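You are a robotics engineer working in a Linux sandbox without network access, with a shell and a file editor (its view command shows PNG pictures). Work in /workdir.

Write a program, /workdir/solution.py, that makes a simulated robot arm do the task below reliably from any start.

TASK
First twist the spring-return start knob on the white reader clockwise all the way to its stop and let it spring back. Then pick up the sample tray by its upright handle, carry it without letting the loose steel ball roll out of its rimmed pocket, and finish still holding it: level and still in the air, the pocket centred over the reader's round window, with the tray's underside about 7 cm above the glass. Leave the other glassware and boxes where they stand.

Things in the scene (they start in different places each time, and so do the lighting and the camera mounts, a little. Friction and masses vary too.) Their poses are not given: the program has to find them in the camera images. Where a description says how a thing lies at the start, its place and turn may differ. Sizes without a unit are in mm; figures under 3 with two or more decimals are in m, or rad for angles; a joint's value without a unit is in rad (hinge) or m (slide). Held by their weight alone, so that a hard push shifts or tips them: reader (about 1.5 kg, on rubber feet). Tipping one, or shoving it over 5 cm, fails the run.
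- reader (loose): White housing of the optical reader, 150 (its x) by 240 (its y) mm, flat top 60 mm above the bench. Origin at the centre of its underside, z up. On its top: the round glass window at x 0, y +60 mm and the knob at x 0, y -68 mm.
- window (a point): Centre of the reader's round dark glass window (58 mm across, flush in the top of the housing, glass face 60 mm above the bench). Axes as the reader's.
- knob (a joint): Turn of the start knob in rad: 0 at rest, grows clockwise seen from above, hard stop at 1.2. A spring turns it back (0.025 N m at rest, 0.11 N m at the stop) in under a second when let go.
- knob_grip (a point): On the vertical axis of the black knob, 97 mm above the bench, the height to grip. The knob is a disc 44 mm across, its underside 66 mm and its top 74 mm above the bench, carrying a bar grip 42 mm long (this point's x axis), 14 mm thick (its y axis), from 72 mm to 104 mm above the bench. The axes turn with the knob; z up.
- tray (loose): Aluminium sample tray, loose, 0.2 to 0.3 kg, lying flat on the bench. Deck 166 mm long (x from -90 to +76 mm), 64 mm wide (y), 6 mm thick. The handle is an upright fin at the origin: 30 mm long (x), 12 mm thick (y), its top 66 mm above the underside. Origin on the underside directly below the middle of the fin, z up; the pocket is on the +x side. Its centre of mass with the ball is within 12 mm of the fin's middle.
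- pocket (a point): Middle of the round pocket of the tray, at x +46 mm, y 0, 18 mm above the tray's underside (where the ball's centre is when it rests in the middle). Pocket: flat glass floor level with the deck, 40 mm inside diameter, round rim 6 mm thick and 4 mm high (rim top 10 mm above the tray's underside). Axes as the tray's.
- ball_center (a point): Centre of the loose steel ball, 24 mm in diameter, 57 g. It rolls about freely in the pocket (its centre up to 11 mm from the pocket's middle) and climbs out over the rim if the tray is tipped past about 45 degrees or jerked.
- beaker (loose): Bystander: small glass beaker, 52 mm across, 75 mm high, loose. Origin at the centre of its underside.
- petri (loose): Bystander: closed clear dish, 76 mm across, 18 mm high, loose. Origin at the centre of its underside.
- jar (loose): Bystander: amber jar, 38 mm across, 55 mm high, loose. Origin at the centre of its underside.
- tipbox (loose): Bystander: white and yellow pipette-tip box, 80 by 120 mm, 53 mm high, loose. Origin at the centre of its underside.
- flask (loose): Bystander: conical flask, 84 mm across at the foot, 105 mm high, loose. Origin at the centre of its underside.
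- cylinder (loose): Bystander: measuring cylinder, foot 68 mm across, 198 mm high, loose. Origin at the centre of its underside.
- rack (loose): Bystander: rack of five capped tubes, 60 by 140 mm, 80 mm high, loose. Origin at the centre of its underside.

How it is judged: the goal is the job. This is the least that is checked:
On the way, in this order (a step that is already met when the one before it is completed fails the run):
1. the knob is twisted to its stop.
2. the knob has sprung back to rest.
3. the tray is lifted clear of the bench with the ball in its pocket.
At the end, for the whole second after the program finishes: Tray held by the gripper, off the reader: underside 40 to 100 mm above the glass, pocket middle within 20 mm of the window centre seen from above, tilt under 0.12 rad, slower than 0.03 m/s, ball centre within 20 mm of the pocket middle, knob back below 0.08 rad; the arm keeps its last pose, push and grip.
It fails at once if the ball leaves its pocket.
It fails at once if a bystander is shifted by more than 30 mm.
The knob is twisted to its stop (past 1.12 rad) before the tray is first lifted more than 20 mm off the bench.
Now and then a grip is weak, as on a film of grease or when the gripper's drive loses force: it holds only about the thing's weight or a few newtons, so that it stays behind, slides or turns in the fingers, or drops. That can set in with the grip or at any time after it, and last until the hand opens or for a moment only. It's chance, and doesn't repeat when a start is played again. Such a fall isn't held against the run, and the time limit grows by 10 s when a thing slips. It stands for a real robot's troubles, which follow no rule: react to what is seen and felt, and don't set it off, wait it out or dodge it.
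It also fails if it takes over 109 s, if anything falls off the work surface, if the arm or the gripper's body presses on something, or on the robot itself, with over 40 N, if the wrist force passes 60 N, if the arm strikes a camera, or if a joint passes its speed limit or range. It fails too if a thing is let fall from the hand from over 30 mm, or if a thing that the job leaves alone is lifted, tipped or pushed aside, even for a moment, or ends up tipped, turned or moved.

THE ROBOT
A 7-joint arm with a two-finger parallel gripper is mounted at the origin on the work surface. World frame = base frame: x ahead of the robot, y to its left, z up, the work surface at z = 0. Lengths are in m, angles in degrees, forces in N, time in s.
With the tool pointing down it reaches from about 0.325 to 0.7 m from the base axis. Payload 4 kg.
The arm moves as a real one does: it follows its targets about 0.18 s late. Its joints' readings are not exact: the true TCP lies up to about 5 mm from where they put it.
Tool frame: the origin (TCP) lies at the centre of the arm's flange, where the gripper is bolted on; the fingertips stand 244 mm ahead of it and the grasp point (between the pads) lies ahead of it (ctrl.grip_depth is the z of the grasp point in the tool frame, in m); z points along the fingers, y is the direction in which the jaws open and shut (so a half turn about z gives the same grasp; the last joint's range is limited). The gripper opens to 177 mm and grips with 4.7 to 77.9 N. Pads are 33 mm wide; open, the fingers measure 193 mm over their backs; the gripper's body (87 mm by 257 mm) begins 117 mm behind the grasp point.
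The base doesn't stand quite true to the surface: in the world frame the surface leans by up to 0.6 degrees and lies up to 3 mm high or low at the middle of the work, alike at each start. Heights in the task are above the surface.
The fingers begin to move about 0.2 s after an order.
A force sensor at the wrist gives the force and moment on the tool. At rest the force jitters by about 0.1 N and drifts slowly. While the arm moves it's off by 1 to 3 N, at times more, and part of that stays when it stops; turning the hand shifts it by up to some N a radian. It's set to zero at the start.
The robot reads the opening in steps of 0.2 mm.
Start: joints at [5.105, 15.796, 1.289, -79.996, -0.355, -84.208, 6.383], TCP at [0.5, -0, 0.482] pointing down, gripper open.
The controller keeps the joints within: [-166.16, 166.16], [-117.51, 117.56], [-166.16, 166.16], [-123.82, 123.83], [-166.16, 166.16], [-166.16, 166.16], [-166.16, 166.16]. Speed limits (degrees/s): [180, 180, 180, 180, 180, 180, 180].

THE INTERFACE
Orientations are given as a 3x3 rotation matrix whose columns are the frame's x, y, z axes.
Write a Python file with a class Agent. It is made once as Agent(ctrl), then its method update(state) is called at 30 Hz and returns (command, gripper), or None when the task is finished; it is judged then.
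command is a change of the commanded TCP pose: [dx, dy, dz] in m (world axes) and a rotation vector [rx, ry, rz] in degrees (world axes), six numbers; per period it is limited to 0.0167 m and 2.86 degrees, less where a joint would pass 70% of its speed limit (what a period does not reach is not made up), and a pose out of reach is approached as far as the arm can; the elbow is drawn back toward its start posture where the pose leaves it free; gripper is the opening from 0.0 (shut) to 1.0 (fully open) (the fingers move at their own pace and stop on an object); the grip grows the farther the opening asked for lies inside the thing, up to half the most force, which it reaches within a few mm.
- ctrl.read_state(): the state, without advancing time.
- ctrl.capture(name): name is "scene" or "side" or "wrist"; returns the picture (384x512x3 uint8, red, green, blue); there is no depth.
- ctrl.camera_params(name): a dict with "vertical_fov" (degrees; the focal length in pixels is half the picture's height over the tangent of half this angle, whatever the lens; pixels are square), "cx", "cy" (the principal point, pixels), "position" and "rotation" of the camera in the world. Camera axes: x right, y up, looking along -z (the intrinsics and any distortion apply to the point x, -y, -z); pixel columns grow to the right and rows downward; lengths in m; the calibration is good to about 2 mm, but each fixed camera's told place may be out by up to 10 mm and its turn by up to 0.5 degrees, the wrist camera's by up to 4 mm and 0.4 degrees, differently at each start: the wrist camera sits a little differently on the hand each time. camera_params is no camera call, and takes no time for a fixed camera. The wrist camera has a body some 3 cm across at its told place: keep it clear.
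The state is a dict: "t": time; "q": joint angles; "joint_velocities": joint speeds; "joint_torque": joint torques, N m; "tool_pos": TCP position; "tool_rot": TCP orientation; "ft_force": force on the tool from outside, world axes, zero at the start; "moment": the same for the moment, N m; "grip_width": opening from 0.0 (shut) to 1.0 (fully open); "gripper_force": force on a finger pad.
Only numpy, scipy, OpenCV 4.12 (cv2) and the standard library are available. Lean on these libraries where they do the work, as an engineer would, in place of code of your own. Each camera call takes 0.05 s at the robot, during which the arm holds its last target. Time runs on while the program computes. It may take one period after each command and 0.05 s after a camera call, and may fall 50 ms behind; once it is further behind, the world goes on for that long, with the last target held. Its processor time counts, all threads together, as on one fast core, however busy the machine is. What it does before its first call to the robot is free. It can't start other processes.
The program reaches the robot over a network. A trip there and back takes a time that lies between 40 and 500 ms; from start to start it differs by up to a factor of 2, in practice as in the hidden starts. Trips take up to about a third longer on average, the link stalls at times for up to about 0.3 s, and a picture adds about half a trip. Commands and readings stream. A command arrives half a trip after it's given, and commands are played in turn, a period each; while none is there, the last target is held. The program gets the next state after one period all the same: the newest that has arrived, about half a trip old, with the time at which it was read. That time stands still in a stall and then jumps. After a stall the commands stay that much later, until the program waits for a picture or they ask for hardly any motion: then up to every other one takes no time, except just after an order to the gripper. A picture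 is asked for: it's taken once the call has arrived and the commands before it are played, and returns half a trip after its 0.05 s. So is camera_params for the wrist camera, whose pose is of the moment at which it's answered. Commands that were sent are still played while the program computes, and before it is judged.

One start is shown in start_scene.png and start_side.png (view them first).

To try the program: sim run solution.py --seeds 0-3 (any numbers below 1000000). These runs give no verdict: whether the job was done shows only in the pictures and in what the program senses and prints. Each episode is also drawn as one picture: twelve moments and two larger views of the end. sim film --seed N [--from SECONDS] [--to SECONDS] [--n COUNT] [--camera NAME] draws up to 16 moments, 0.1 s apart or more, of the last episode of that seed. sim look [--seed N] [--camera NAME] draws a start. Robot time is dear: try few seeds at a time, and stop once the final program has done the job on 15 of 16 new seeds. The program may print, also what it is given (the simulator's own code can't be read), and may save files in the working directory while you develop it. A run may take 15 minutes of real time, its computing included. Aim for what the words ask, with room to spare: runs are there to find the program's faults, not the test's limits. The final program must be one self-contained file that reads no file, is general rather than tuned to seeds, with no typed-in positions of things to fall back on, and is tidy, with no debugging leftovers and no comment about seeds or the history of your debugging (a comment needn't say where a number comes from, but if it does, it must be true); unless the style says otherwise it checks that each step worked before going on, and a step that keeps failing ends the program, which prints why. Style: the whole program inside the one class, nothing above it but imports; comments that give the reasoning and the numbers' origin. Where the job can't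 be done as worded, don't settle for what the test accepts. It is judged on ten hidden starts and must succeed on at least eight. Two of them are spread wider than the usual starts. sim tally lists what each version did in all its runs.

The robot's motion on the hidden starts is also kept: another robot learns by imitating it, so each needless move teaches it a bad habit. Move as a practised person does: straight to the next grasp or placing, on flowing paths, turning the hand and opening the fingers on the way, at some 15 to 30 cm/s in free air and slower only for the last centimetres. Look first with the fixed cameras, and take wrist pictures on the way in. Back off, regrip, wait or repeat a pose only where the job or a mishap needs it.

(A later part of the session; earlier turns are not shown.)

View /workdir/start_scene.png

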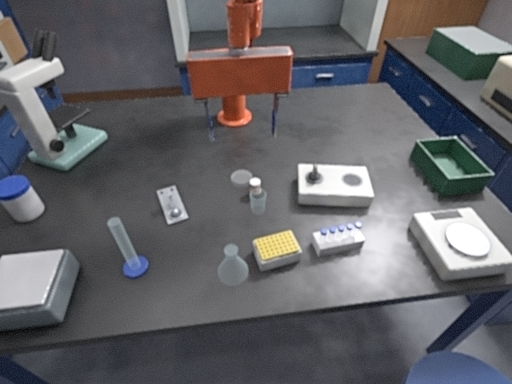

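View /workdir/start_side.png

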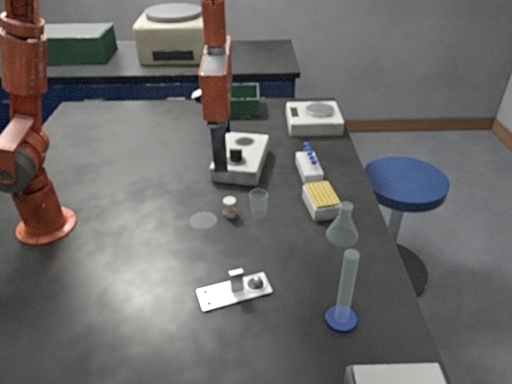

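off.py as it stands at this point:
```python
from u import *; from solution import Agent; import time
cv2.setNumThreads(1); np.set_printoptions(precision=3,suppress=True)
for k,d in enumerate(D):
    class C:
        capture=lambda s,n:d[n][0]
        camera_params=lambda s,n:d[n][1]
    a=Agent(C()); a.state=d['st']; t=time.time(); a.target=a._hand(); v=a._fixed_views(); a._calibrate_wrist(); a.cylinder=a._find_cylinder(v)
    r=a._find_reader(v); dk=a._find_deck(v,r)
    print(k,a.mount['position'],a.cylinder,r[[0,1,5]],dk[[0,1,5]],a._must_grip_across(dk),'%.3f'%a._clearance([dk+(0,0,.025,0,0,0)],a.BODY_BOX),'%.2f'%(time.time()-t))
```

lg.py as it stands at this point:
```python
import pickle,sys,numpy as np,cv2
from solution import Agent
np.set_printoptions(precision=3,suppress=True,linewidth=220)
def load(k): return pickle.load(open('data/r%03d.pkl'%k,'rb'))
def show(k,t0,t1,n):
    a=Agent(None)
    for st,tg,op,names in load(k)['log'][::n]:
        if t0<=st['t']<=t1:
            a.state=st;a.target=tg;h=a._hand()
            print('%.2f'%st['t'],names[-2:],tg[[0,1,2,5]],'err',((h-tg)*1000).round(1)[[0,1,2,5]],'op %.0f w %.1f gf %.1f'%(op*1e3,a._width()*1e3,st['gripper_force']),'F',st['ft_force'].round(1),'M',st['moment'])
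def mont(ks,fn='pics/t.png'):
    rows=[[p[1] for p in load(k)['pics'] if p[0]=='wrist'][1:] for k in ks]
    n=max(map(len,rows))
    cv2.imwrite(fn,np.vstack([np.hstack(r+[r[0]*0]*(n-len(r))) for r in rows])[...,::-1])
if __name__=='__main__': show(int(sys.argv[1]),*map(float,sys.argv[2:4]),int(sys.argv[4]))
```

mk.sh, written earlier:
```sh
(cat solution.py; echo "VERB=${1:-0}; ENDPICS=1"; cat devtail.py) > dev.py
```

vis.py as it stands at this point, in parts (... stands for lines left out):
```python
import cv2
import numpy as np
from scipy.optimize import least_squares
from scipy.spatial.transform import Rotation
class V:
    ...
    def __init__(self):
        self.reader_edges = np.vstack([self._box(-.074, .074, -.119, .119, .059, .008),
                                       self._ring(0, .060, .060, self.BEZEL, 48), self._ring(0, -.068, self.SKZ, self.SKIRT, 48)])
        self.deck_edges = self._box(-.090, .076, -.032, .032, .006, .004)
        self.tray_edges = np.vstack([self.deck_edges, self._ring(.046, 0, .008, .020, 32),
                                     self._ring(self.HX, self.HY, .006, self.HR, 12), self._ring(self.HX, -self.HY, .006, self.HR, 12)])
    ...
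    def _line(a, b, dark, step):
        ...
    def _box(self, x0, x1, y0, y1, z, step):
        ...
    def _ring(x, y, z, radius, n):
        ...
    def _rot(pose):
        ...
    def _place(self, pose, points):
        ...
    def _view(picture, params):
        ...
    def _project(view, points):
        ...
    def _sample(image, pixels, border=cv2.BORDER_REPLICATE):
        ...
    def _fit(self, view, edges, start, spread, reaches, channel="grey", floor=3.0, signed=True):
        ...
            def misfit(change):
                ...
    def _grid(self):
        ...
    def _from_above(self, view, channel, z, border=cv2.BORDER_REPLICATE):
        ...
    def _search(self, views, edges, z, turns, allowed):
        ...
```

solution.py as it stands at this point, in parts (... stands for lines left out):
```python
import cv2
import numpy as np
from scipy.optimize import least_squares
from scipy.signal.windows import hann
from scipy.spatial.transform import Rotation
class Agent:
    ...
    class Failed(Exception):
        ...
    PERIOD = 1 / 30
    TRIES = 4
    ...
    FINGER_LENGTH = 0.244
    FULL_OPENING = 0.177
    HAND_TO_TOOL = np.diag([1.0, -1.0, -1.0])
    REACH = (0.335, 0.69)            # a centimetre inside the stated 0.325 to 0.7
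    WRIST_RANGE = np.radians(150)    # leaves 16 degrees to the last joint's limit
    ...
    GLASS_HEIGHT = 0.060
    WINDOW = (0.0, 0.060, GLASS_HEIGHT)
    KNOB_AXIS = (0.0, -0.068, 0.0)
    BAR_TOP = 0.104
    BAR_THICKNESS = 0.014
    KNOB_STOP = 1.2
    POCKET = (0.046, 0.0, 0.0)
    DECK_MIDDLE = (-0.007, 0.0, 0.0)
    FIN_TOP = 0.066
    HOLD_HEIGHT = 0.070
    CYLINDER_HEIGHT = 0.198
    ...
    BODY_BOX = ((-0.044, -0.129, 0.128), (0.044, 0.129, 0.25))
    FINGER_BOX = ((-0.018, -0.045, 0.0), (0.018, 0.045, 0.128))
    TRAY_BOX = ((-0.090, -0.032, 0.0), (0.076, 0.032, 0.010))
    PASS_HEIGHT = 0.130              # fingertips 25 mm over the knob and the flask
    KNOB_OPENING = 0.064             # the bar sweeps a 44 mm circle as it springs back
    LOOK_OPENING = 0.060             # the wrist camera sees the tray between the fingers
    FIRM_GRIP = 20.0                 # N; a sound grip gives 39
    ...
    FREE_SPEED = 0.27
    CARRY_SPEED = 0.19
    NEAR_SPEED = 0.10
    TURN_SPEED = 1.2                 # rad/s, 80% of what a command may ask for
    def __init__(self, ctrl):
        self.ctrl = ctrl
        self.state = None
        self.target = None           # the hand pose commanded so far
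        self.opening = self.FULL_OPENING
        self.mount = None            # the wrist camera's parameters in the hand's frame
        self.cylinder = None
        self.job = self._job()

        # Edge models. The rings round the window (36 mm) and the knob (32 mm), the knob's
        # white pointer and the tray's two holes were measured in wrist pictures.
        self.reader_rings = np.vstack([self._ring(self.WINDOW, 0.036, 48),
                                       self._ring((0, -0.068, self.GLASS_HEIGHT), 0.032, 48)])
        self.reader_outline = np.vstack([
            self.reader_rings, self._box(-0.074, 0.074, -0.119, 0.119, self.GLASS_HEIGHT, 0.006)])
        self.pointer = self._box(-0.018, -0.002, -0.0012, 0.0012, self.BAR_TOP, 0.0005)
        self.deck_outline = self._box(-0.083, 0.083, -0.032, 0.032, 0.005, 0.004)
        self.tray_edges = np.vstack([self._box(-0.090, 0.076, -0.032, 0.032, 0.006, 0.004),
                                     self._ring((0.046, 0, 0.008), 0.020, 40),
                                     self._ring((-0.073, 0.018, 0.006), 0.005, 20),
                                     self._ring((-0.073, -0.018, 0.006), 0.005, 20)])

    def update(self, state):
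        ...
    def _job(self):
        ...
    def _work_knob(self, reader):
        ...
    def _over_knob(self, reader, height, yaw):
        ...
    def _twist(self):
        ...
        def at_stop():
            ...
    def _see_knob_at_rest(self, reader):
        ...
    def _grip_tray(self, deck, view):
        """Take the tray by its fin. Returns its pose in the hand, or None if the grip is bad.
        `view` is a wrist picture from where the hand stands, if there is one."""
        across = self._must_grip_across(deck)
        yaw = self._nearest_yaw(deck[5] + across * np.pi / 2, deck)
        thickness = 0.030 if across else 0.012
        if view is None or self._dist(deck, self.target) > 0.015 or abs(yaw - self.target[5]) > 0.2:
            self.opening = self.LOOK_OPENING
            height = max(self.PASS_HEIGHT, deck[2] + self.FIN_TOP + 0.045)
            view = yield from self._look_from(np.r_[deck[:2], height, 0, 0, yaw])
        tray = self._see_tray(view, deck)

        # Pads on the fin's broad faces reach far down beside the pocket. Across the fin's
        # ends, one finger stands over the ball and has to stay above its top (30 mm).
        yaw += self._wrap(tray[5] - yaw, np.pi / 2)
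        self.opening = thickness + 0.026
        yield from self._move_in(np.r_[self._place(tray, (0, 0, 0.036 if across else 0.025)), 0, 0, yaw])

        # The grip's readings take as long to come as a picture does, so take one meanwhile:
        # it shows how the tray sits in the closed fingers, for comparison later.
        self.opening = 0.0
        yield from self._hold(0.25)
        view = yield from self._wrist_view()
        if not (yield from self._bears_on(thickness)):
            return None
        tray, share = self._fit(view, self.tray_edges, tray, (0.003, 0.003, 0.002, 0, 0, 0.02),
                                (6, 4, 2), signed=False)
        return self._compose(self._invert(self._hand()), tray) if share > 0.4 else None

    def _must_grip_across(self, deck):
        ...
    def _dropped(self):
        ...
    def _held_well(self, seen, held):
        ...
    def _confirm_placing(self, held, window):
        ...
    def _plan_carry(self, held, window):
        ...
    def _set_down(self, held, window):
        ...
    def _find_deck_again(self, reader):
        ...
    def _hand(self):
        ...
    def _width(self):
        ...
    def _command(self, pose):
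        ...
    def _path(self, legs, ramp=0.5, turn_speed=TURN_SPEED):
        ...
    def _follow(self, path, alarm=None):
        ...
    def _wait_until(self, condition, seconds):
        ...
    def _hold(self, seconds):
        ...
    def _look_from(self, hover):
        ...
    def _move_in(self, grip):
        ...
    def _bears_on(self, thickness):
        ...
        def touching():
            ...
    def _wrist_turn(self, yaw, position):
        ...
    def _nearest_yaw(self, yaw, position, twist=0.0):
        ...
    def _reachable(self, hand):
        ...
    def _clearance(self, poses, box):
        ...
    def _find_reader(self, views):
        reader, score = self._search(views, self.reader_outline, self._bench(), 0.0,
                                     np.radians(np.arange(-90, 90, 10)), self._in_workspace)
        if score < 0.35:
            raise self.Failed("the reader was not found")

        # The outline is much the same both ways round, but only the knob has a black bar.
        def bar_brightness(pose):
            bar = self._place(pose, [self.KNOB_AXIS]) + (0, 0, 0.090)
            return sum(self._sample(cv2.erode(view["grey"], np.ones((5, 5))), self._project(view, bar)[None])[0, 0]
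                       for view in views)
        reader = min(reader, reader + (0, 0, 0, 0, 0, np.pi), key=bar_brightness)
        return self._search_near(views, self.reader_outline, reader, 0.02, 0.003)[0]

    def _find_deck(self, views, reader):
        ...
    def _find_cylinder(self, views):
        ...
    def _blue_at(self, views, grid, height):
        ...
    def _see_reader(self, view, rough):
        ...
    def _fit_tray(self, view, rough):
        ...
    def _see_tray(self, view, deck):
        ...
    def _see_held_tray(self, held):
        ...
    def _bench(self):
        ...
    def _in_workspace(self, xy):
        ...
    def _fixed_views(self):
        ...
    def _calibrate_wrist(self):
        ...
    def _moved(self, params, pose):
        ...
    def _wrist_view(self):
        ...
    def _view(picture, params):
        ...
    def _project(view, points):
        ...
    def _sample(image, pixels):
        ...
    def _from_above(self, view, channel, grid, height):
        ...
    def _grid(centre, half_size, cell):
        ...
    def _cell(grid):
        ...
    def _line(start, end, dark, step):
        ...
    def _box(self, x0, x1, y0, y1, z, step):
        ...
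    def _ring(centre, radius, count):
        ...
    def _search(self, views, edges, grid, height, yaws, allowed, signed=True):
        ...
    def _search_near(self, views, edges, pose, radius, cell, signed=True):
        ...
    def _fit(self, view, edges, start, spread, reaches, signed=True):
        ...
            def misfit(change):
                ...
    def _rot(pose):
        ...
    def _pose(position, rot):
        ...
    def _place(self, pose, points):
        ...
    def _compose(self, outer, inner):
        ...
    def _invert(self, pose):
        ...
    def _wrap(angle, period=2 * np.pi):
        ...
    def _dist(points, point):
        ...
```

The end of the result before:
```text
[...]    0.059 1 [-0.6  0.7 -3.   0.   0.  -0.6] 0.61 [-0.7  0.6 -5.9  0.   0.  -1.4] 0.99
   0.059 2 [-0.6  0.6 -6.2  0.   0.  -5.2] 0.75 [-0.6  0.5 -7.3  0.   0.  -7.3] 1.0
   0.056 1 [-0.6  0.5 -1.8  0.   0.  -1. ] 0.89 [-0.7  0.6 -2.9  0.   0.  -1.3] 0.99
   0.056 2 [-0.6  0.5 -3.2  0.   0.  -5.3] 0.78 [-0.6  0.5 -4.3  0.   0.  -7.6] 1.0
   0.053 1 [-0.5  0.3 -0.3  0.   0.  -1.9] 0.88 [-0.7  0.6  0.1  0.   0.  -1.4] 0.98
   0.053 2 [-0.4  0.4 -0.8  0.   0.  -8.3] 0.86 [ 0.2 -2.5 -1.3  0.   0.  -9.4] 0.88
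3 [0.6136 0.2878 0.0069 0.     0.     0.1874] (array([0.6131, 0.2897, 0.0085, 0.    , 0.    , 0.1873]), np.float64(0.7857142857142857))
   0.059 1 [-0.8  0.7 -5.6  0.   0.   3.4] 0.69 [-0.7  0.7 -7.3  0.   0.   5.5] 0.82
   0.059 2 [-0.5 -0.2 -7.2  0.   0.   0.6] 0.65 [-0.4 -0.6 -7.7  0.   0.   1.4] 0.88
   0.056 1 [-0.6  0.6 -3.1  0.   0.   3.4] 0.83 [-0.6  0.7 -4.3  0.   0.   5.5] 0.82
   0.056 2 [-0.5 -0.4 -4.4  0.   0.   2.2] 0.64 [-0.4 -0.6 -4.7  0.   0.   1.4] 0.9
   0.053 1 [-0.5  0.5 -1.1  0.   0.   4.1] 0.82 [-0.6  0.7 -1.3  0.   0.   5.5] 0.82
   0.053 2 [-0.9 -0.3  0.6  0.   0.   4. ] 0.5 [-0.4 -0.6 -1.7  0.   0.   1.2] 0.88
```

```bash
cd /workdir; python3 - <<'E'
s=open('solution.py').read()
i=s.index("        # Edge models. The rings"); j=s.index("        self.pointer =")
s=s[:i]+'''        # Edge models. Measured in wrist pictures: the rings round the window and the knob,
        # the height of the housing's rounded edge, the knob's pointer and the tray's holes.
        self.reader_edges = np.vstack([self._box(-0.075, 0.075, -0.120, 0.120, 0.054, 0.006),
                                       self._ring(self.WINDOW, 0.036, 48),
                                       self._ring((0, -0.068, self.GLASS_HEIGHT), 0.032, 48)])
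'''+s[j:]
s=s.replace('self.reader_rings','self.reader_edges').replace('self.reader_outline','self.reader_edges').replace('0.036 if across','0.040 if across')
open('solution.py','w').write(s)
E
python3 off.py | cut -c38-110
sh mk.sh 0
cat dev.py - > fa.py <<'E'
Dev=Agent
class Agent(Dev):
    n=0; tw=0; was=False
    def update(s,st):
        r=Dev.update(s,st)
        if r is None: return r
        names=s.log[-1][3]
        tw='_twist' in names; s.tw+= tw and not s.was; s.was=tw
        if tw and s.tw==1 and '_bears_on' not in names: return r[0],.022/.177
        if names==['_job','_follow']:
            s.n+=1
            if s.n<32: return r[0],.0135/.177
        return r
E
cat dev.py - > fb.py <<'E'
Dev=Agent
class Agent(Dev):
    n=0
    def _held_well(s,a,b):
        s.n+=1
        return Dev._held_well(s,a,b) and s.n>1
E
sim run fa.py --seeds 3; sim run fb.py --seeds 5
```

```text
64] [ 0.468 -0.132 -0.349] [ 0.443  0.33  -0.873] False 0.593 0.47
31] [0.58  0.125 0.297] [ 0.445 -0.115  1.169] False 0.233 0.46
02] [ 0.505 -0.117 -0.297] [0.443 0.128 0.698] False 0.353 0.46
73] [ 0.525 -0.25  -0.297] [ 0.583  0.088 -1.1  ] False 0.339 0.46
37] [0.54  0.15  0.052] [ 0.47  -0.227  0.524] False 0.177 0.46
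33] [ 0.453  0.31  -0.122] [ 0.63  -0.225 -0.75 ] False 0.103 0.48
17] [ 0.415 -0.167 -0.105] [ 0.508  0.292 -0.401] False 0.519 0.60
12] [ 0.525  0.148 -0.175] [ 0.528 -0.102 -0.401] False 0.185 0.60
04] [ 0.522 -0.175  0.227] [ 0.555  0.14  -0.524] False 0.348 0.60
84] [0.603 0.3   0.227] [ 0.573 -0.275  1.396] True -0.013 0.61
266] [ 0.533 -0.325 -0.227] [0.535 0.17  1.501] False 0.373 0.63
32 ] [ 0.39  -0.325 -0.297] [0.6  0.24 0.75] False 0.425 0.47
282] [ 0.61   0.137 -0.227] [ 0.552 -0.177  0.   ] False 0.074 0.57
333] [ 0.448  0.202 -0.175] [ 0.653 -0.082 -1.1  ] False 0.195 0.73
317] [0.618 0.2   0.279] [ 0.59  -0.175  0.297] False 0.050 0.52
292] [ 0.63  -0.18  -0.297] [ 0.513  0.29  -1.396] False 0.555 0.45
seed 3: ran (42.84 s, 1.94 s of it while the program computed)
  peaks (forces smoothed over 0.04 s; joint_speed as a share of its limit): {'wrist_N': 16.41, 'joint_speed': 0.36}
  printed:
    0.00 _find_cylinder [ 0.7643 -0.3373] 
    0.00 _find_reader [0.5405 0.1505 0.     0.     0.     0.0524] 
    0.00 _find_deck [ 0.4703 -0.2267  0.      0.      0.      0.5236] 
    3.63 _see_reader [0.5343 0.1562 0.0067 0.     0.     0.0526] 
    The knob's stop was not felt; gripping it again.
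    17.18 _must_grip_across False 
    19.84 _see_tray [ 0.458  -0.2247 -0.0006  0.      0.      3.6856] 
    The tray slipped out of the fingers; looking for it.
    25.50 _must_grip_across False 
    27.67 _see_tray [ 0.4566 -0.2226  0.0002  0.      0.      3.6806] 
    The grip on the tray is bad; taking it again.
    32.81 _must_grip_across False 
    32.81 _see_tray [ 0.4555 -0.222   0.0017  0.      0.      3.6765] 
    40.46 _held_well True (array([-0.0003,  0.    , -0.0269, -0.0014,  0.0247,  6.2707]), array([ 0.0009, -0.0007, -0.0261, -0.0012, -0.001 ,  6.2758]))
    Done: pocket 2 mm off the window's centre, underside 70 mm above it.
    saved 4 t 39.775
seed 3 drawn, picture: /workdir/pics/film_22_3.png
1 run
seed 5: ran (31.64 s, 1.26 s of it while the program computed)
  peaks (forces smoothed over 0.04 s; joint_speed as a share of its limit): {'wrist_N': 10.37, 'joint_speed': 0.29}
  printed:
    0.00 _find_cylinder [ 0.7519 -0.3331] 
    0.00 _find_reader [ 0.4535  0.3105  0.      0.      0.     -0.1222] 
    0.00 _find_deck [ 0.6303 -0.2247  0.      0.      0.     -0.7505] 
    4.15 _see_reader [ 0.4576  0.303   0.0048  0.      0.     -0.1551] 
    9.28 _must_grip_across False 
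    12.66 _see_tray [ 0.6238 -0.2129 -0.0003  0.      0.      2.3746] 
    20.04 _held_well False (array([ 0.0018,  0.0004, -0.0283, -0.0007,  0.0097,  3.1331]), array([ 0.0014,  0.    , -0.0257, -0.0007,  0.0012,  3.1379]))
    The tray is slipping in the fingers; setting it down to grip it again.
    24.47 _must_grip_across False 
    24.47 _see_tray [0.4649 0.3607 0.0649 0.     0.     2.3689] 
    29.27 _held_well True (array([ 0.0009,  0.0003, -0.0292,  0.0019, -0.0019,  3.1331]), array([ 0.0009,  0.0001, -0.0298,  0.0019, -0.0007,  3.1362]))
    Done: pocket 1 mm off the window's centre, underside 71 mm above it.
    saved 5 t 28.7
seed 5 drawn, picture: /workdir/pics/film_23_5.png
1 run
```

View /workdir/pics/film_23_5.png

```bash
cd /workdir; python3 lg.py 4 21 33 5 | cut -c1-180;  python3 lg.py 5 20 24.5 4 | cut -c1-180; python3 -c "
import lg,cv2,numpy as np
r=[p[1] for k in (4,5) for p in lg.load(k)['pics'] if p[0]=='wrist']
print(len(r)); r=r[3:11]+r[-4:]
cv2.imwrite('pics/t.png',np.vstack([np.hstack(r[i:i+4]) for i in range(0,12,4)])[...,::-1])
for c in lg.load(4)['calls']:
    if c[1]>20 and c[0] in('_fit','_search'): print(c[:3])"
```

View /workdir/pics/t.png

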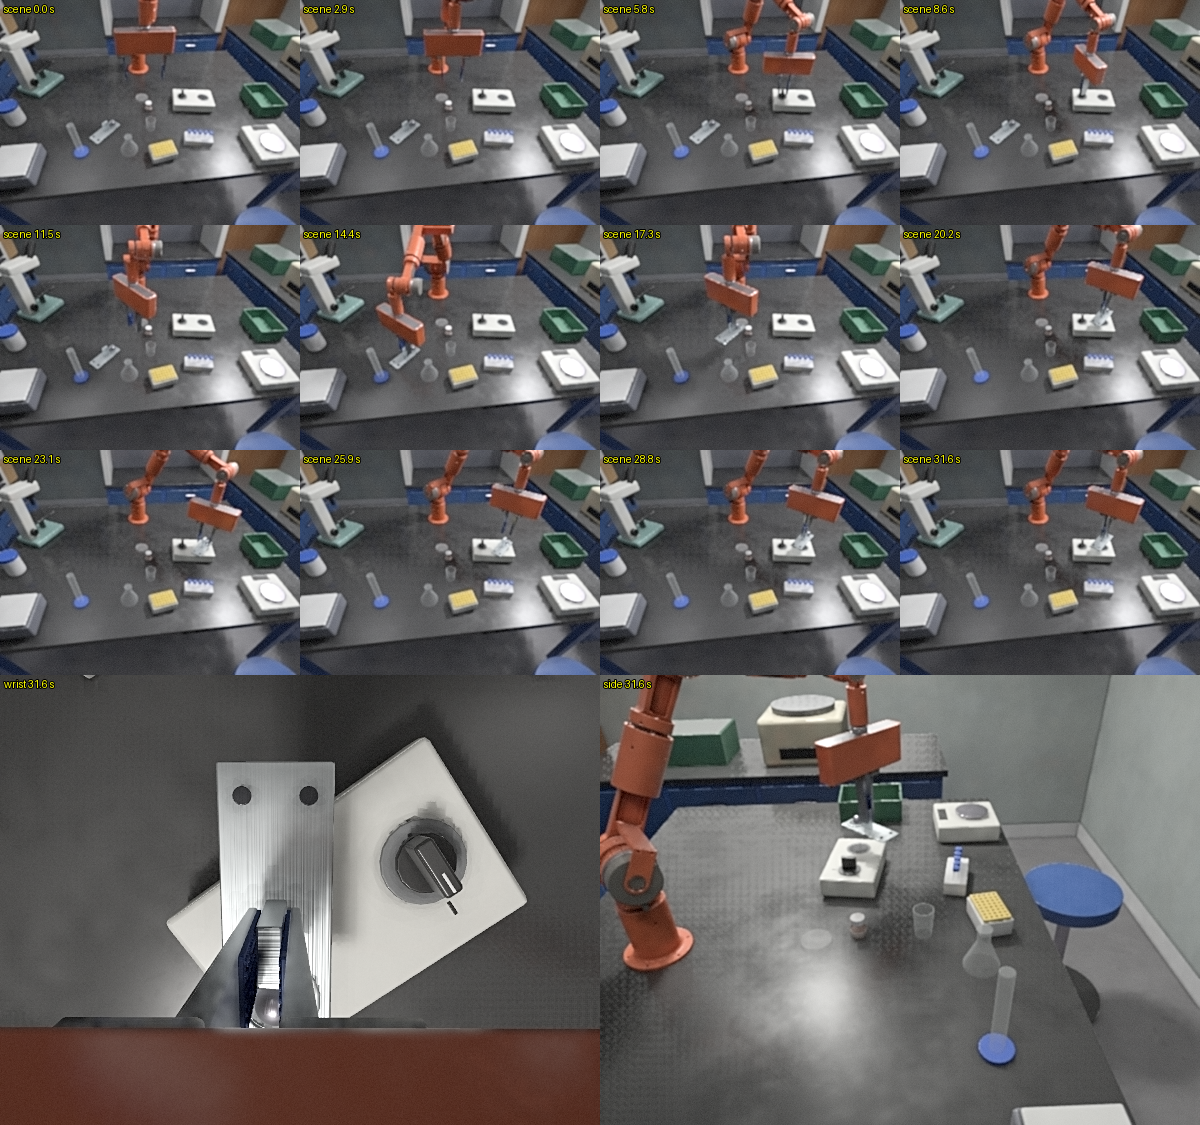

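```text
21.02 ['_move_in', '_follow'] [ 0.458 -0.225  0.025 -2.598] err [ 1.  -0.6 42.9 -1.1] op 38 w 37.9 gf 0.0 F [-0.8 -0.1 -0.5] M [0.008 0.041 0.001]
21.18 ['_hold', '_wait_until'] [ 0.458 -0.225  0.024 -2.598] err [ 0.4 -0.5 25.2  0.6] op 0 w 37.9 gf 0.0 F [ 0.6  0.2 -0.2] M [0.011 0.03  0.004]
21.31 ['_hold', '_wait_until'] [ 0.458 -0.225  0.024 -2.598] err [-0.  -0.3 12.6  1.4] op 0 w 37.9 gf 0.0 F [-0.1 -0.2 -1.1] M [0.005 0.024 0.004]
21.50 ['_hold', '_wait_until'] [ 0.458 -0.225  0.024 -2.598] err [-0.3 -0.3  2.   2. ] op 0 w 37.9 gf 0.0 F [-0.1 -0.1 -0.5] M [0.004 0.022 0.004]
22.14 ['_job', '_follow'] [ 0.458 -0.225  0.025 -2.598] err [-0.3 -0.5 -1.6  1.6] op 0 w 11.8 gf 38.9 F [ 0.1 -0.2  5.9] M [ 0.259  0.11  -0.005]
22.32 ['_job', '_follow'] [ 0.458 -0.225  0.032 -2.598] err [-0.3 -0.5 -8.3  1.6] op 0 w 11.8 gf 38.9 F [ 0.2 -0.1  6. ] M [0.241 0.103 0.001]
22.51 ['_job', '_follow'] [ 0.458 -0.225  0.051 -2.598] err [ -0.3  -0.5 -27.6   1.6] op 0 w 11.8 gf 38.9 F [ 0.1 -0.2  5.6] M [0.208 0.068 0.007]
22.68 ['_job', '_follow'] [ 0.458 -0.225  0.08  -2.598] err [ -0.2  -0.3 -56.    1.5] op 0 w 13.4 gf 0.0 F [-0.3 -0.8 -0.5] M [ 0.001 -0.003 -0.006]
22.82 ['_job', '_follow'] [ 0.458 -0.224  0.11  -2.597] err [ -1.7  -0.3 -80.    0.8] op 0 w 13.4 gf 0.2 F [-0.3 -0.9 -1.5] M [-0.067 -0.011 -0.011]
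23.01 ['_job', '_follow'] [ 0.459 -0.22   0.137 -2.592] err [ -2.2  -4.9 -83.   -4.1] op 0 w 13.6 gf 0.0 F [ 0.6 -0.8 -1. ] M [-0.     0.009  0.006]
23.12 ['_job', '_follow'] [ 0.462 -0.203  0.151 -2.574] err [ -5.5 -21.5 -81.7 -22.2] op 0 w 13.6 gf 0.0 F [-0.2 -0.1 -1. ] M [ 0.001  0.015 -0.   ]
23.35 ['_job', '_follow'] [ 0.468 -0.175  0.154 -2.544] err [-11.1 -48.4 -45.5 -51.8] op 0 w 13.6 gf 0.0 F [ 0.3 -1.2 -0.2] M [-0.019  0.012  0.002]
23.52 ['_job', '_follow'] [ 0.474 -0.145  0.155 -2.51 ] err [-16.7 -75.3 -20.7 -83.3] op 0 w 13.6 gf 0.0 F [-0.3 -0.7  0. ] M [-0.003  0.03  -0.   ]
23.65 ['_job', '_follow'] [ 0.48  -0.114  0.155 -2.477] err [ -20.2  -94.6   -8.5 -105. ] op 0 w 11.3 gf 0.0 F [ 0.3 -0.7  0.5] M [-0.026  0.009  0.002]
23.84 ['_job', '_follow'] [ 0.485 -0.089  0.155 -2.449] err [-15.2 -89.9  -0.7 -96.8] op 0 w 0.5 gf 0.0 F [ 0.3  0.5 -0.3] M [-0.028 -0.001  0.004]
24.02 ['_look_from', '_follow'] [ 0.486 -0.083  0.155 -2.443] err [-11.9 -61.8  -0.5 -65.5] op 60 w 0.5 gf 0.0 F [-0.4  0.5  0.1] M [ 0.024  0.133 -0.009]
24.17 ['_look_from', '_follow'] [ 0.486 -0.085  0.159 -2.443] err [ -6.6 -30.9  -4.5 -32.7] op 60 w 0.5 gf 0.0 F [ 0.1 -0.5 -0.4] M [ 0.044  0.004 -0.005]
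24.35 ['_look_from', '_follow'] [ 0.482 -0.105  0.168 -2.443] err [  2.   13.7 -13.3  -5.5] op 60 w 0.5 gf 0.0 F [ 0.3  0.7 -0.6] M [0.082 0.006 0.006]
24.50 ['_look_from', '_follow'] [ 0.476 -0.135  0.171 -2.443] err [  9.2  49.8 -15.7   0.4] op 60 w 1.2 gf 0.0 F [-0.  -0.4 -0.3] M [ 0.028  0.013 -0.001]
24.68 ['_look_from', '_follow'] [ 0.474 -0.145  0.171 -2.443] err [  9.4  58.5 -12.6   3.1] op 60 w 30.1 gf 0.0 F [-0.5  0.2 -0.3] M [0.086 0.13  0.008]
24.82 ['_hold', '_wait_until'] [ 0.474 -0.145  0.171 -2.443] err [ 7.9 42.6 -4.9  8.2] op 60 w 56.5 gf 0.0 F [ 0.2  0.8 -0.7] M [ 0.049 -0.009  0.005]
26.18 ['_look_from', '_follow'] [ 0.473 -0.145  0.171 -2.441] err [ 0.2  0.  -0.1 -0.5] op 60 w 60.0 gf 0.0 F [-0.  -0.2 -0.4] M [0.002 0.03  0.004]
26.38 ['_look_from', '_follow'] [ 0.472 -0.154  0.166 -2.46 ] err [ 1.9  8.9  4.7 18.5] op 60 w 60.0 gf 0.0 F [-0.1 -0.3 -0.5] M [0.002 0.019 0.007]
26.54 ['_look_from', '_follow'] [ 0.466 -0.184  0.15  -2.524] err [ 7.5 38.4 20.3 82. ] op 60 w 60.0 gf 0.0 F [-0.1 -0.1 -0.4] M [0.003 0.018 0.003]
26.72 ['_look_from', '_follow'] [ 0.461 -0.213  0.135 -2.587] err [ 12.6  66.6  35.6 142.9] op 60 w 60.0 gf 0.0 F [-0.3 -0.1 -0.2] M [0.036 0.043 0.006]
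26.88 ['_look_from', '_follow'] [ 0.459 -0.222  0.13  -2.607] err [ 14.8  63.4  35.1 138.3] op 60 w 60.0 gf 0.0 F [0.5 0.3 0.5] M [ 0.065 -0.029  0.006]
27.05 ['_hold', '_wait_until'] [ 0.459 -0.222  0.13  -2.607] err [ 7.4 33.6 18.7 73.5] op 60 w 60.0 gf 0.0 F [ 0.6 -1.  -0.4] M [-0.014  0.042 -0.008]
27.73 ['_move_in', '_follow'] [ 0.459 -0.223  0.13  -2.609] err [0.2 0.4 0.2 0.5] op 38 w 60.0 gf 0.0 F [ 0.  -0.8 -0.4] M [-0.001  0.023  0.001]
27.88 ['_move_in', '_follow'] [ 0.459 -0.223  0.12  -2.608] err [ 1.2  1.5 10.1  2.2] op 38 w 60.0 gf 0.0 F [-0.2 -0.8 -0.4] M [-0.002  0.027  0.009]
28.09 ['_move_in', '_follow'] [ 0.457 -0.223  0.094 -2.605] err [ 1.9  0.5 35.3 -2. ] op 38 w 60.0 gf 0.0 F [-0.5 -0.6 -0.5] M [0.004 0.024 0.002]
28.25 ['_move_in', '_follow'] [ 0.457 -0.223  0.071 -2.603] err [ 2.5 -0.  58.1 -4.8] op 38 w 59.8 gf 0.0 F [-0.2 -0.8 -0.5] M [ 0.005  0.023 -0.001]
28.43 ['_move_in', '_follow'] [ 0.457 -0.223  0.054 -2.603] err [ 2.4 -0.4 66.7 -5.2] op 38 w 39.8 gf 0.0 F [ 0.5 -0.2  0.9] M [0.003 0.017 0.003]
28.57 ['_move_in', '_follow'] [ 0.457 -0.223  0.037 -2.603] err [ 1.4 -0.5 65.1 -3.2] op 38 w 38.1 gf 0.0 F [ 0.  -0.2 -0.6] M [ 0.009  0.016 -0.003]
28.72 ['_move_in', '_follow'] [ 0.457 -0.223  0.026 -2.603] err [ 0.2 -0.6 54.3 -0.8] op 38 w 37.9 gf 0.0 F [-0.4 -0.1 -1. ] M [0.009 0.025 0.003]
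28.92 ['_hold', '_wait_until'] [ 0.457 -0.223  0.025 -2.603] err [-0.1 -0.9 32.6  1.2] op 0 w 37.9 gf 0.0 F [-0.5 -0.1 -1.1] M [ 0.013  0.025 -0.   ]
29.08 ['_hold', '_wait_until'] [ 0.457 -0.223  0.025 -2.603] err [ 0.  -0.6 15.8  1.2] op 0 w 37.9 gf 0.0 F [-0.2 -0.6 -0.5] M [ 0.006  0.024 -0.005]
29.28 ['_hold', '_wait_until'] [ 0.457 -0.223  0.025 -2.603] err [-0.1 -0.3  3.   1.1] op 0 w 37.9 gf 0.0 F [-0.4 -0.4 -0.3] M [0.005 0.026 0.006]
29.93 ['_bears_on', '_wait_until'] [ 0.457 -0.223  0.025 -2.603] err [ 0.7 -0.1 -0.2  1.4] op 0 w 11.9 gf 7.6 F [ 0.5 -0.6  0.8] M [-0.017 -0.     0.007]
30.08 ['_bears_on', '_wait_until'] [ 0.457 -0.223  0.025 -2.603] err [ 0.7 -0.1 -0.3  1.4] op 0 w 11.9 gf 7.3 F [ 0.4 -0.3  0.6] M [0.048 0.006 0.009]
30.26 ['_bears_on', '_wait_until'] [ 0.457 -0.223  0.025 -2.603] err [ 0.7 -0.1 -0.3  1.4] op 0 w 11.9 gf 7.3 F [ 0.4 -0.2  0.6] M [ 0.114 -0.039  0.011]
30.43 ['_find_deck_again', '_wait_until'] [ 0.457 -0.223  0.025 -2.603] err [ 0.7 -0.1 -0.3  1.4] op 60 w 11.9 gf 7.3 F [ 0.7 -0.3  0.4] M [ 0.116 -0.051  0.016]
30.62 ['_find_deck_again', '_wait_until'] [ 0.457 -0.223  0.025 -2.603] err [ 0.5 -0.3 -0.5  1.4] op 60 w 11.9 gf 7.3 F [ 0.4 -0.4  0.5] M [ 0.096 -0.033  0.006]
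30.76 ['_find_deck_again', '_wait_until'] [ 0.457 -0.223  0.025 -2.603] err [ 0.3 -0.4 -0.6  1.4] op 60 w 11.9 gf 7.3 F [ 0.4 -0.4  0.6] M [ 0.07  -0.03   0.006]
30.89 ['_find_deck_again', '_wait_until'] [ 0.457 -0.223  0.025 -2.603] err [-0.3 -0.2 -0.8  1.2] op 60 w 18.7 gf 0.0 F [ 0.2 -0.5 -0. ] M [0.003 0.024 0.002]
31.10 ['_look_from', '_follow'] [ 0.457 -0.223  0.027 -2.603] err [-1.7  0.4 -2.8  1. ] op 60 w 55.8 gf 0.0 F [-0.2 -0.3 -0.2] M [ 0.001  0.02  -0.003]
31.23 ['_look_from', '_follow'] [ 0.457 -0.223  0.046 -2.603] err [ -1.5   0.4 -21.5   1. ] op 60 w 59.8 gf 0.0 F [-0.2 -0.3 -0.1] M [0.005 0.015 0.003]
31.44 ['_look_from', '_follow'] [ 0.457 -0.223  0.085 -2.603] err [ -0.6   0.1 -60.3   1. ] op 60 w 60.0 gf 0.0 F [ 0.  -0.3 -0.4] M [0.006 0.016 0.004]
31.58 ['_look_from', '_follow'] [ 0.457 -0.223  0.128 -2.603] err [  -0.2   -0.1 -101.7    0.9] op 60 w 60.0 gf 0.0 F [ 0.1 -0.7 -0.3] M [-0.016 -0.005  0.001]
31.77 ['_look_from', '_follow'] [ 0.457 -0.223  0.161 -2.603] err [  -2.3    0.7 -118.1    0.8] op 60 w 60.0 gf 0.0 F [ 0.2 -1.7 -1.6] M [-0.008  0.    -0.   ]
31.94 ['_look_from', '_follow'] [ 0.457 -0.223  0.171 -2.603] err [ -1.6   0.4 -91.    0.9] op 60 w 60.0 gf 0.0 F [-0.2 -1.  -1.6] M [0.004 0.006 0.003]
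32.12 ['_hold', '_wait_until'] [ 0.457 -0.223  0.171 -2.603] err [ -1.1   0.2 -48.    1. ] op 60 w 60.0 gf 0.0 F [-0.3 -0.4  0.7] M [ 0.01   0.019 -0.002]
32.23 ['_move_in', '_follow'] [ 0.457 -0.223  0.171 -2.602] err [ -0.6   0.1 -23.1   0.1] op 38 w 60.0 gf 0.0 F [-0.3 -0.6 -0. ] M [0.004 0.02  0.01 ]
20.10 ['_set_down', '_follow'] [ 0.499  0.331  0.161 -0.767] err [ 0.1 -1.3 -0.3 -1.8] op 0 w 11.8 gf 38.9 F [ 0.4 -0.3 -3.2] M [-0.028 -0.02  -0.037]
20.24 ['_set_down', '_follow'] [ 0.497  0.332  0.158 -0.767] err [ 1.7 -2.9  2.4 -1.5] op 0 w 11.8 gf 38.9 F [ 0.3 -0.2 -3.3] M [-0.019 -0.021 -0.03 ]
20.38 ['_set_down', '_follow'] [ 0.493  0.337  0.151 -0.767] err [ 6.2 -7.2  9.7 -1.3] op 0 w 11.8 gf 38.9 F [ 0.4 -0.1 -3.1] M [-0.022 -0.029 -0.017]
20.48 ['_set_down', '_follow'] [ 0.486  0.343  0.141 -0.767] err [ 12.3 -13.1  19.4  -1.3] op 0 w 11.8 gf 38.9 F [ 0.6 -0.  -3.1] M [-0.022 -0.041 -0.026]
20.64 ['_set_down', '_follow'] [ 0.48   0.349  0.131 -0.767] err [ 17.9 -18.5  29.   -0.8] op 0 w 11.8 gf 38.9 F [ 0.4 -0.8 -3.4] M [-0.052 -0.026 -0.02 ]
20.77 ['_set_down', '_follow'] [ 0.474  0.355  0.121 -0.767] err [ 22.7 -21.8  35.7  -0.9] op 0 w 11.8 gf 38.9 F [ 0.7 -0.3 -3.7] M [-0.012 -0.064 -0.029]
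20.91 ['_set_down', '_follow'] [ 0.469  0.36   0.112 -0.767] err [ 23.5 -23.   37.1  -1.1] op 0 w 11.8 gf 38.9 F [ 0.8 -0.9 -2.4] M [-0.041 -0.072 -0.026]
21.04 ['_set_down', '_follow'] [ 0.466  0.362  0.107 -0.767] err [ 19.7 -19.7  32.7  -0.7] op 0 w 11.8 gf 38.9 F [ 0.6 -0.6 -2.5] M [-0.027 -0.069 -0.05 ]
21.15 ['_set_down', '_follow'] [ 0.466  0.362  0.105 -0.767] err [ 14.8 -15.1  27.   -0.5] op 0 w 11.8 gf 38.9 F [ 1.1 -0.9 -2.5] M [-0.025 -0.054 -0.042]
21.31 ['_set_down', '_follow'] [ 0.466  0.362  0.103 -0.767] err [ 7.5 -8.2 17.4 -0.5] op 0 w 11.8 gf 38.9 F [ 1.4  0.6 -3. ] M [ 0.002 -0.032 -0.03 ]
21.39 ['_set_down', '_follow'] [ 0.466  0.362  0.101 -0.767] err [ 4.1 -5.1 14.1 -0.5] op 0 w 11.8 gf 38.9 F [ 1.4  0.6 -2.9] M [ 0.023 -0.023 -0.026]
21.58 ['_set_down', '_follow'] [ 0.466  0.362  0.099 -0.767] err [ 0.3 -1.5  8.3 -0.7] op 0 w 11.8 gf 38.9 F [ 0.2  0.2 -3.1] M [ 0.004 -0.012 -0.03 ]
21.71 ['_set_down', '_follow'] [ 0.466  0.362  0.097 -0.767] err [-0.1 -1.1  7.7 -1.2] op 0 w 11.8 gf 38.9 F [ 0.4 -0.1 -3.4] M [-0.024 -0.034 -0.029]
21.83 ['_set_down', '_follow'] [ 0.466  0.362  0.095 -0.767] err [-0.2 -1.   7.6 -2.1] op 0 w 11.8 gf 38.9 F [ 1.   0.1 -3.3] M [-0.012 -0.045 -0.027]
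21.96 ['_set_down', '_follow'] [ 0.466  0.362  0.094 -0.767] err [-0.2 -1.   6.9 -2.2] op 0 w 11.8 gf 38.9 F [ 0.8 -0.2 -3.2] M [-0.011 -0.054 -0.025]
22.11 ['_set_down', '_follow'] [ 0.466  0.362  0.094 -0.767] err [-0.3 -0.9  4.9 -1.7] op 0 w 11.8 gf 38.9 F [ 0.7  0.2 -3.2] M [-0.008 -0.028 -0.019]
22.21 ['_find_deck_again', '_wait_until'] [ 0.466  0.362  0.093 -0.767] err [-0.3 -0.9  3.4 -1.5] op 60 w 11.8 gf 38.9 F [ 0.9  0.  -3.3] M [-0.012 -0.03  -0.028]
22.38 ['_find_deck_again', '_wait_until'] [ 0.466  0.362  0.093 -0.767] err [-0.4 -0.9  1.1 -1.3] op 60 w 11.8 gf 38.9 F [ 0.6  0.1 -2.8] M [-0.007 -0.056 -0.034]
22.51 ['_find_deck_again', '_wait_until'] [ 0.466  0.362  0.093 -0.767] err [-0.4 -0.9  0.  -1.2] op 60 w 11.8 gf 38.9 F [ 0.3 -0.4 -3.1] M [-0.017 -0.03  -0.023]
22.64 ['_find_deck_again', '_wait_until'] [ 0.466  0.362  0.093 -0.767] err [-0.4 -0.9 -0.4 -1.2] op 60 w 11.8 gf 38.9 F [ 0.3 -0.1 -3.1] M [-0.01  -0.029 -0.013]
22.76 ['_find_deck_again', '_wait_until'] [ 0.466  0.362  0.093 -0.767] err [-0.4 -1.  -0.4 -1.1] op 60 w 13.3 gf 0.0 F [ 0.5 -0.2  0.1] M [-0.015 -0.011 -0.027]
22.90 ['_find_deck_again', '_wait_until'] [ 0.466  0.362  0.093 -0.767] err [-0.3 -1.1 -0.3 -1.1] op 60 w 36.6 gf 0.0 F [ 0.5 -0.   0.5] M [-0.003 -0.045 -0.028]
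23.02 ['_look_from', '_follow'] [ 0.466  0.362  0.095 -0.767] err [-0.6 -1.2 -2.3 -1.1] op 60 w 56.5 gf 0.0 F [ 0.5 -0.2  0. ] M [-0.016 -0.024 -0.024]
23.15 ['_look_from', '_follow'] [ 0.466  0.362  0.108 -0.767] err [ -0.8  -1.3 -15.7  -1.1] op 60 w 59.8 gf 0.0 F [ 0.3 -0.3 -0.1] M [-0.037 -0.037 -0.03 ]
23.32 ['_look_from', '_follow'] [ 0.466  0.362  0.136 -0.767] err [ -0.9  -1.4 -43.5  -1.1] op 60 w 60.0 gf 0.0 F [ 0.2 -0.1  0.1] M [-0.017 -0.015 -0.018]
23.45 ['_look_from', '_follow'] [ 0.466  0.362  0.161 -0.767] err [ -0.9  -1.1 -68.3  -1.1] op 60 w 60.0 gf 0.0 F [ 0.4 -0.3 -0.1] M [-0.031 -0.02  -0.009]
23.58 ['_look_from', '_follow'] [ 0.465  0.362  0.17  -0.767] err [ -0.3  -0.1 -75.   -1.1] op 60 w 60.0 gf 0.0 F [-0.3 -0.4 -0.7] M [-0.011 -0.026 -0.023]
23.70 ['_look_from', '_follow'] [ 0.465  0.362  0.171 -0.767] err [ -0.3  -0.6 -63.7  -1.7] op 60 w 60.0 gf 0.0 F [-0.7 -0.3 -1.7] M [-0.028 -0.019 -0.028]
23.85 ['_hold', '_wait_until'] [ 0.465  0.362  0.171 -0.767] err [  0.5  -0.1 -35.3  -1.6] op 60 w 60.0 gf 0.0 F [ 0.4  0.5 -0.6] M [-0.016 -0.021 -0.023]
21
('_fit', 22.0833, (array([ 0.457, -0.225,  0.001,  0.   ,  0.   ,  3.679]), np.float64(0.8425925925925926)))
('_search', 25.5, (array([ 0.452, -0.225,  0.006,  0.   ,  0.   ,  3.665]), np.float32(0.6450716)))
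('_search', 25.5, (array([ 0.453, -0.225,  0.006,  0.   ,  0.   ,  3.665]), np.float32(0.7840582)))
('_fit', 25.5, (array([ 0.453, -0.226, -0.001,  0.   ,  0.   ,  3.676]), np.float64(1.0)))
('_search', 25.5, (array([ 0.46 , -0.215,  0.066,  0.   ,  0.   ,  3.665]), np.float32(0.2535128)))
('_search', 25.5, (array([ 0.459, -0.217,  0.066,  0.   ,  0.   ,  3.665]), np.float32(0.26230076)))
('_fit', 25.5, (array([ 0.458, -0.218,  0.05 ,  0.   ,  0.   ,  3.679]), np.float64(0.4228571428571429)))
('_search', 27.6667, (array([ 0.458, -0.223, -0.001,  0.   ,  0.   ,  3.676]), np.float32(0.7469439)))
('_fit', 27.6667, (array([ 0.457, -0.223,  0.   ,  0.   ,  0.   ,  3.681]), np.float64(1.0)))
('_search', 27.6667, (array([ 0.47 , -0.214, -0.001,  0.   ,  0.   ,  6.818]), np.float32(0.38949314)))
('_fit', 27.6667, (array([ 0.469, -0.215,  0.   ,  0.   ,  0.   ,  6.826]), np.float64(0.6306818181818182)))
('_search', 32.8083, (array([ 0.455, -0.223,  0.006,  0.   ,  0.   ,  3.665]), np.float32(0.61960924)))
('_search', 32.8083, (array([ 0.456, -0.222,  0.006,  0.   ,  0.   ,  3.665]), np.float32(0.73292)))
('_fit', 32.8083, (array([ 0.455, -0.222,  0.002,  0.   ,  0.   ,  3.677]), np.float64(0.9639175257731959)))
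('_search', 32.8083, (array([ 0.451, -0.215,  0.066,  0.   ,  0.   ,  3.665]), np.float32(0.23578832)))
('_search', 32.8083, (array([ 0.452, -0.216,  0.066,  0.   ,  0.   ,  3.665]), np.float32(0.24674083)))
('_fit', 32.8083, (array([ 0.454, -0.219,  0.036,  0.   ,  0.   ,  3.693]), np.float64(0.5689655172413793)))
('_search', 32.8083, (array([ 0.456, -0.221,  0.002,  0.   ,  0.   ,  3.677]), np.float32(0.73793733)))
('_fit', 32.8083, (array([ 0.455, -0.222,  0.002,  0.   ,  0.   ,  3.676]), np.float64(0.9639175257731959)))
('_search', 32.8083, (array([ 0.468, -0.216,  0.002,  0.   ,  0.   ,  6.818]), np.float32(0.4654405)))
('_fit', 32.8083, (array([ 0.468, -0.215,  0.002,  0.   ,  0.   ,  6.823]), np.float64(0.6756756756756757)))
('_fit', 35.6083, (array([ 0.455, -0.222,  0.001,  0.   ,  0.   ,  3.67 ]), np.float64(0.9174311926605505)))
('_fit', 40.4583, (array([ 0.   ,  0.001,  0.019,  0.   ,  0.026, -0.005]), np.float64(0.8348623853211009)))
```

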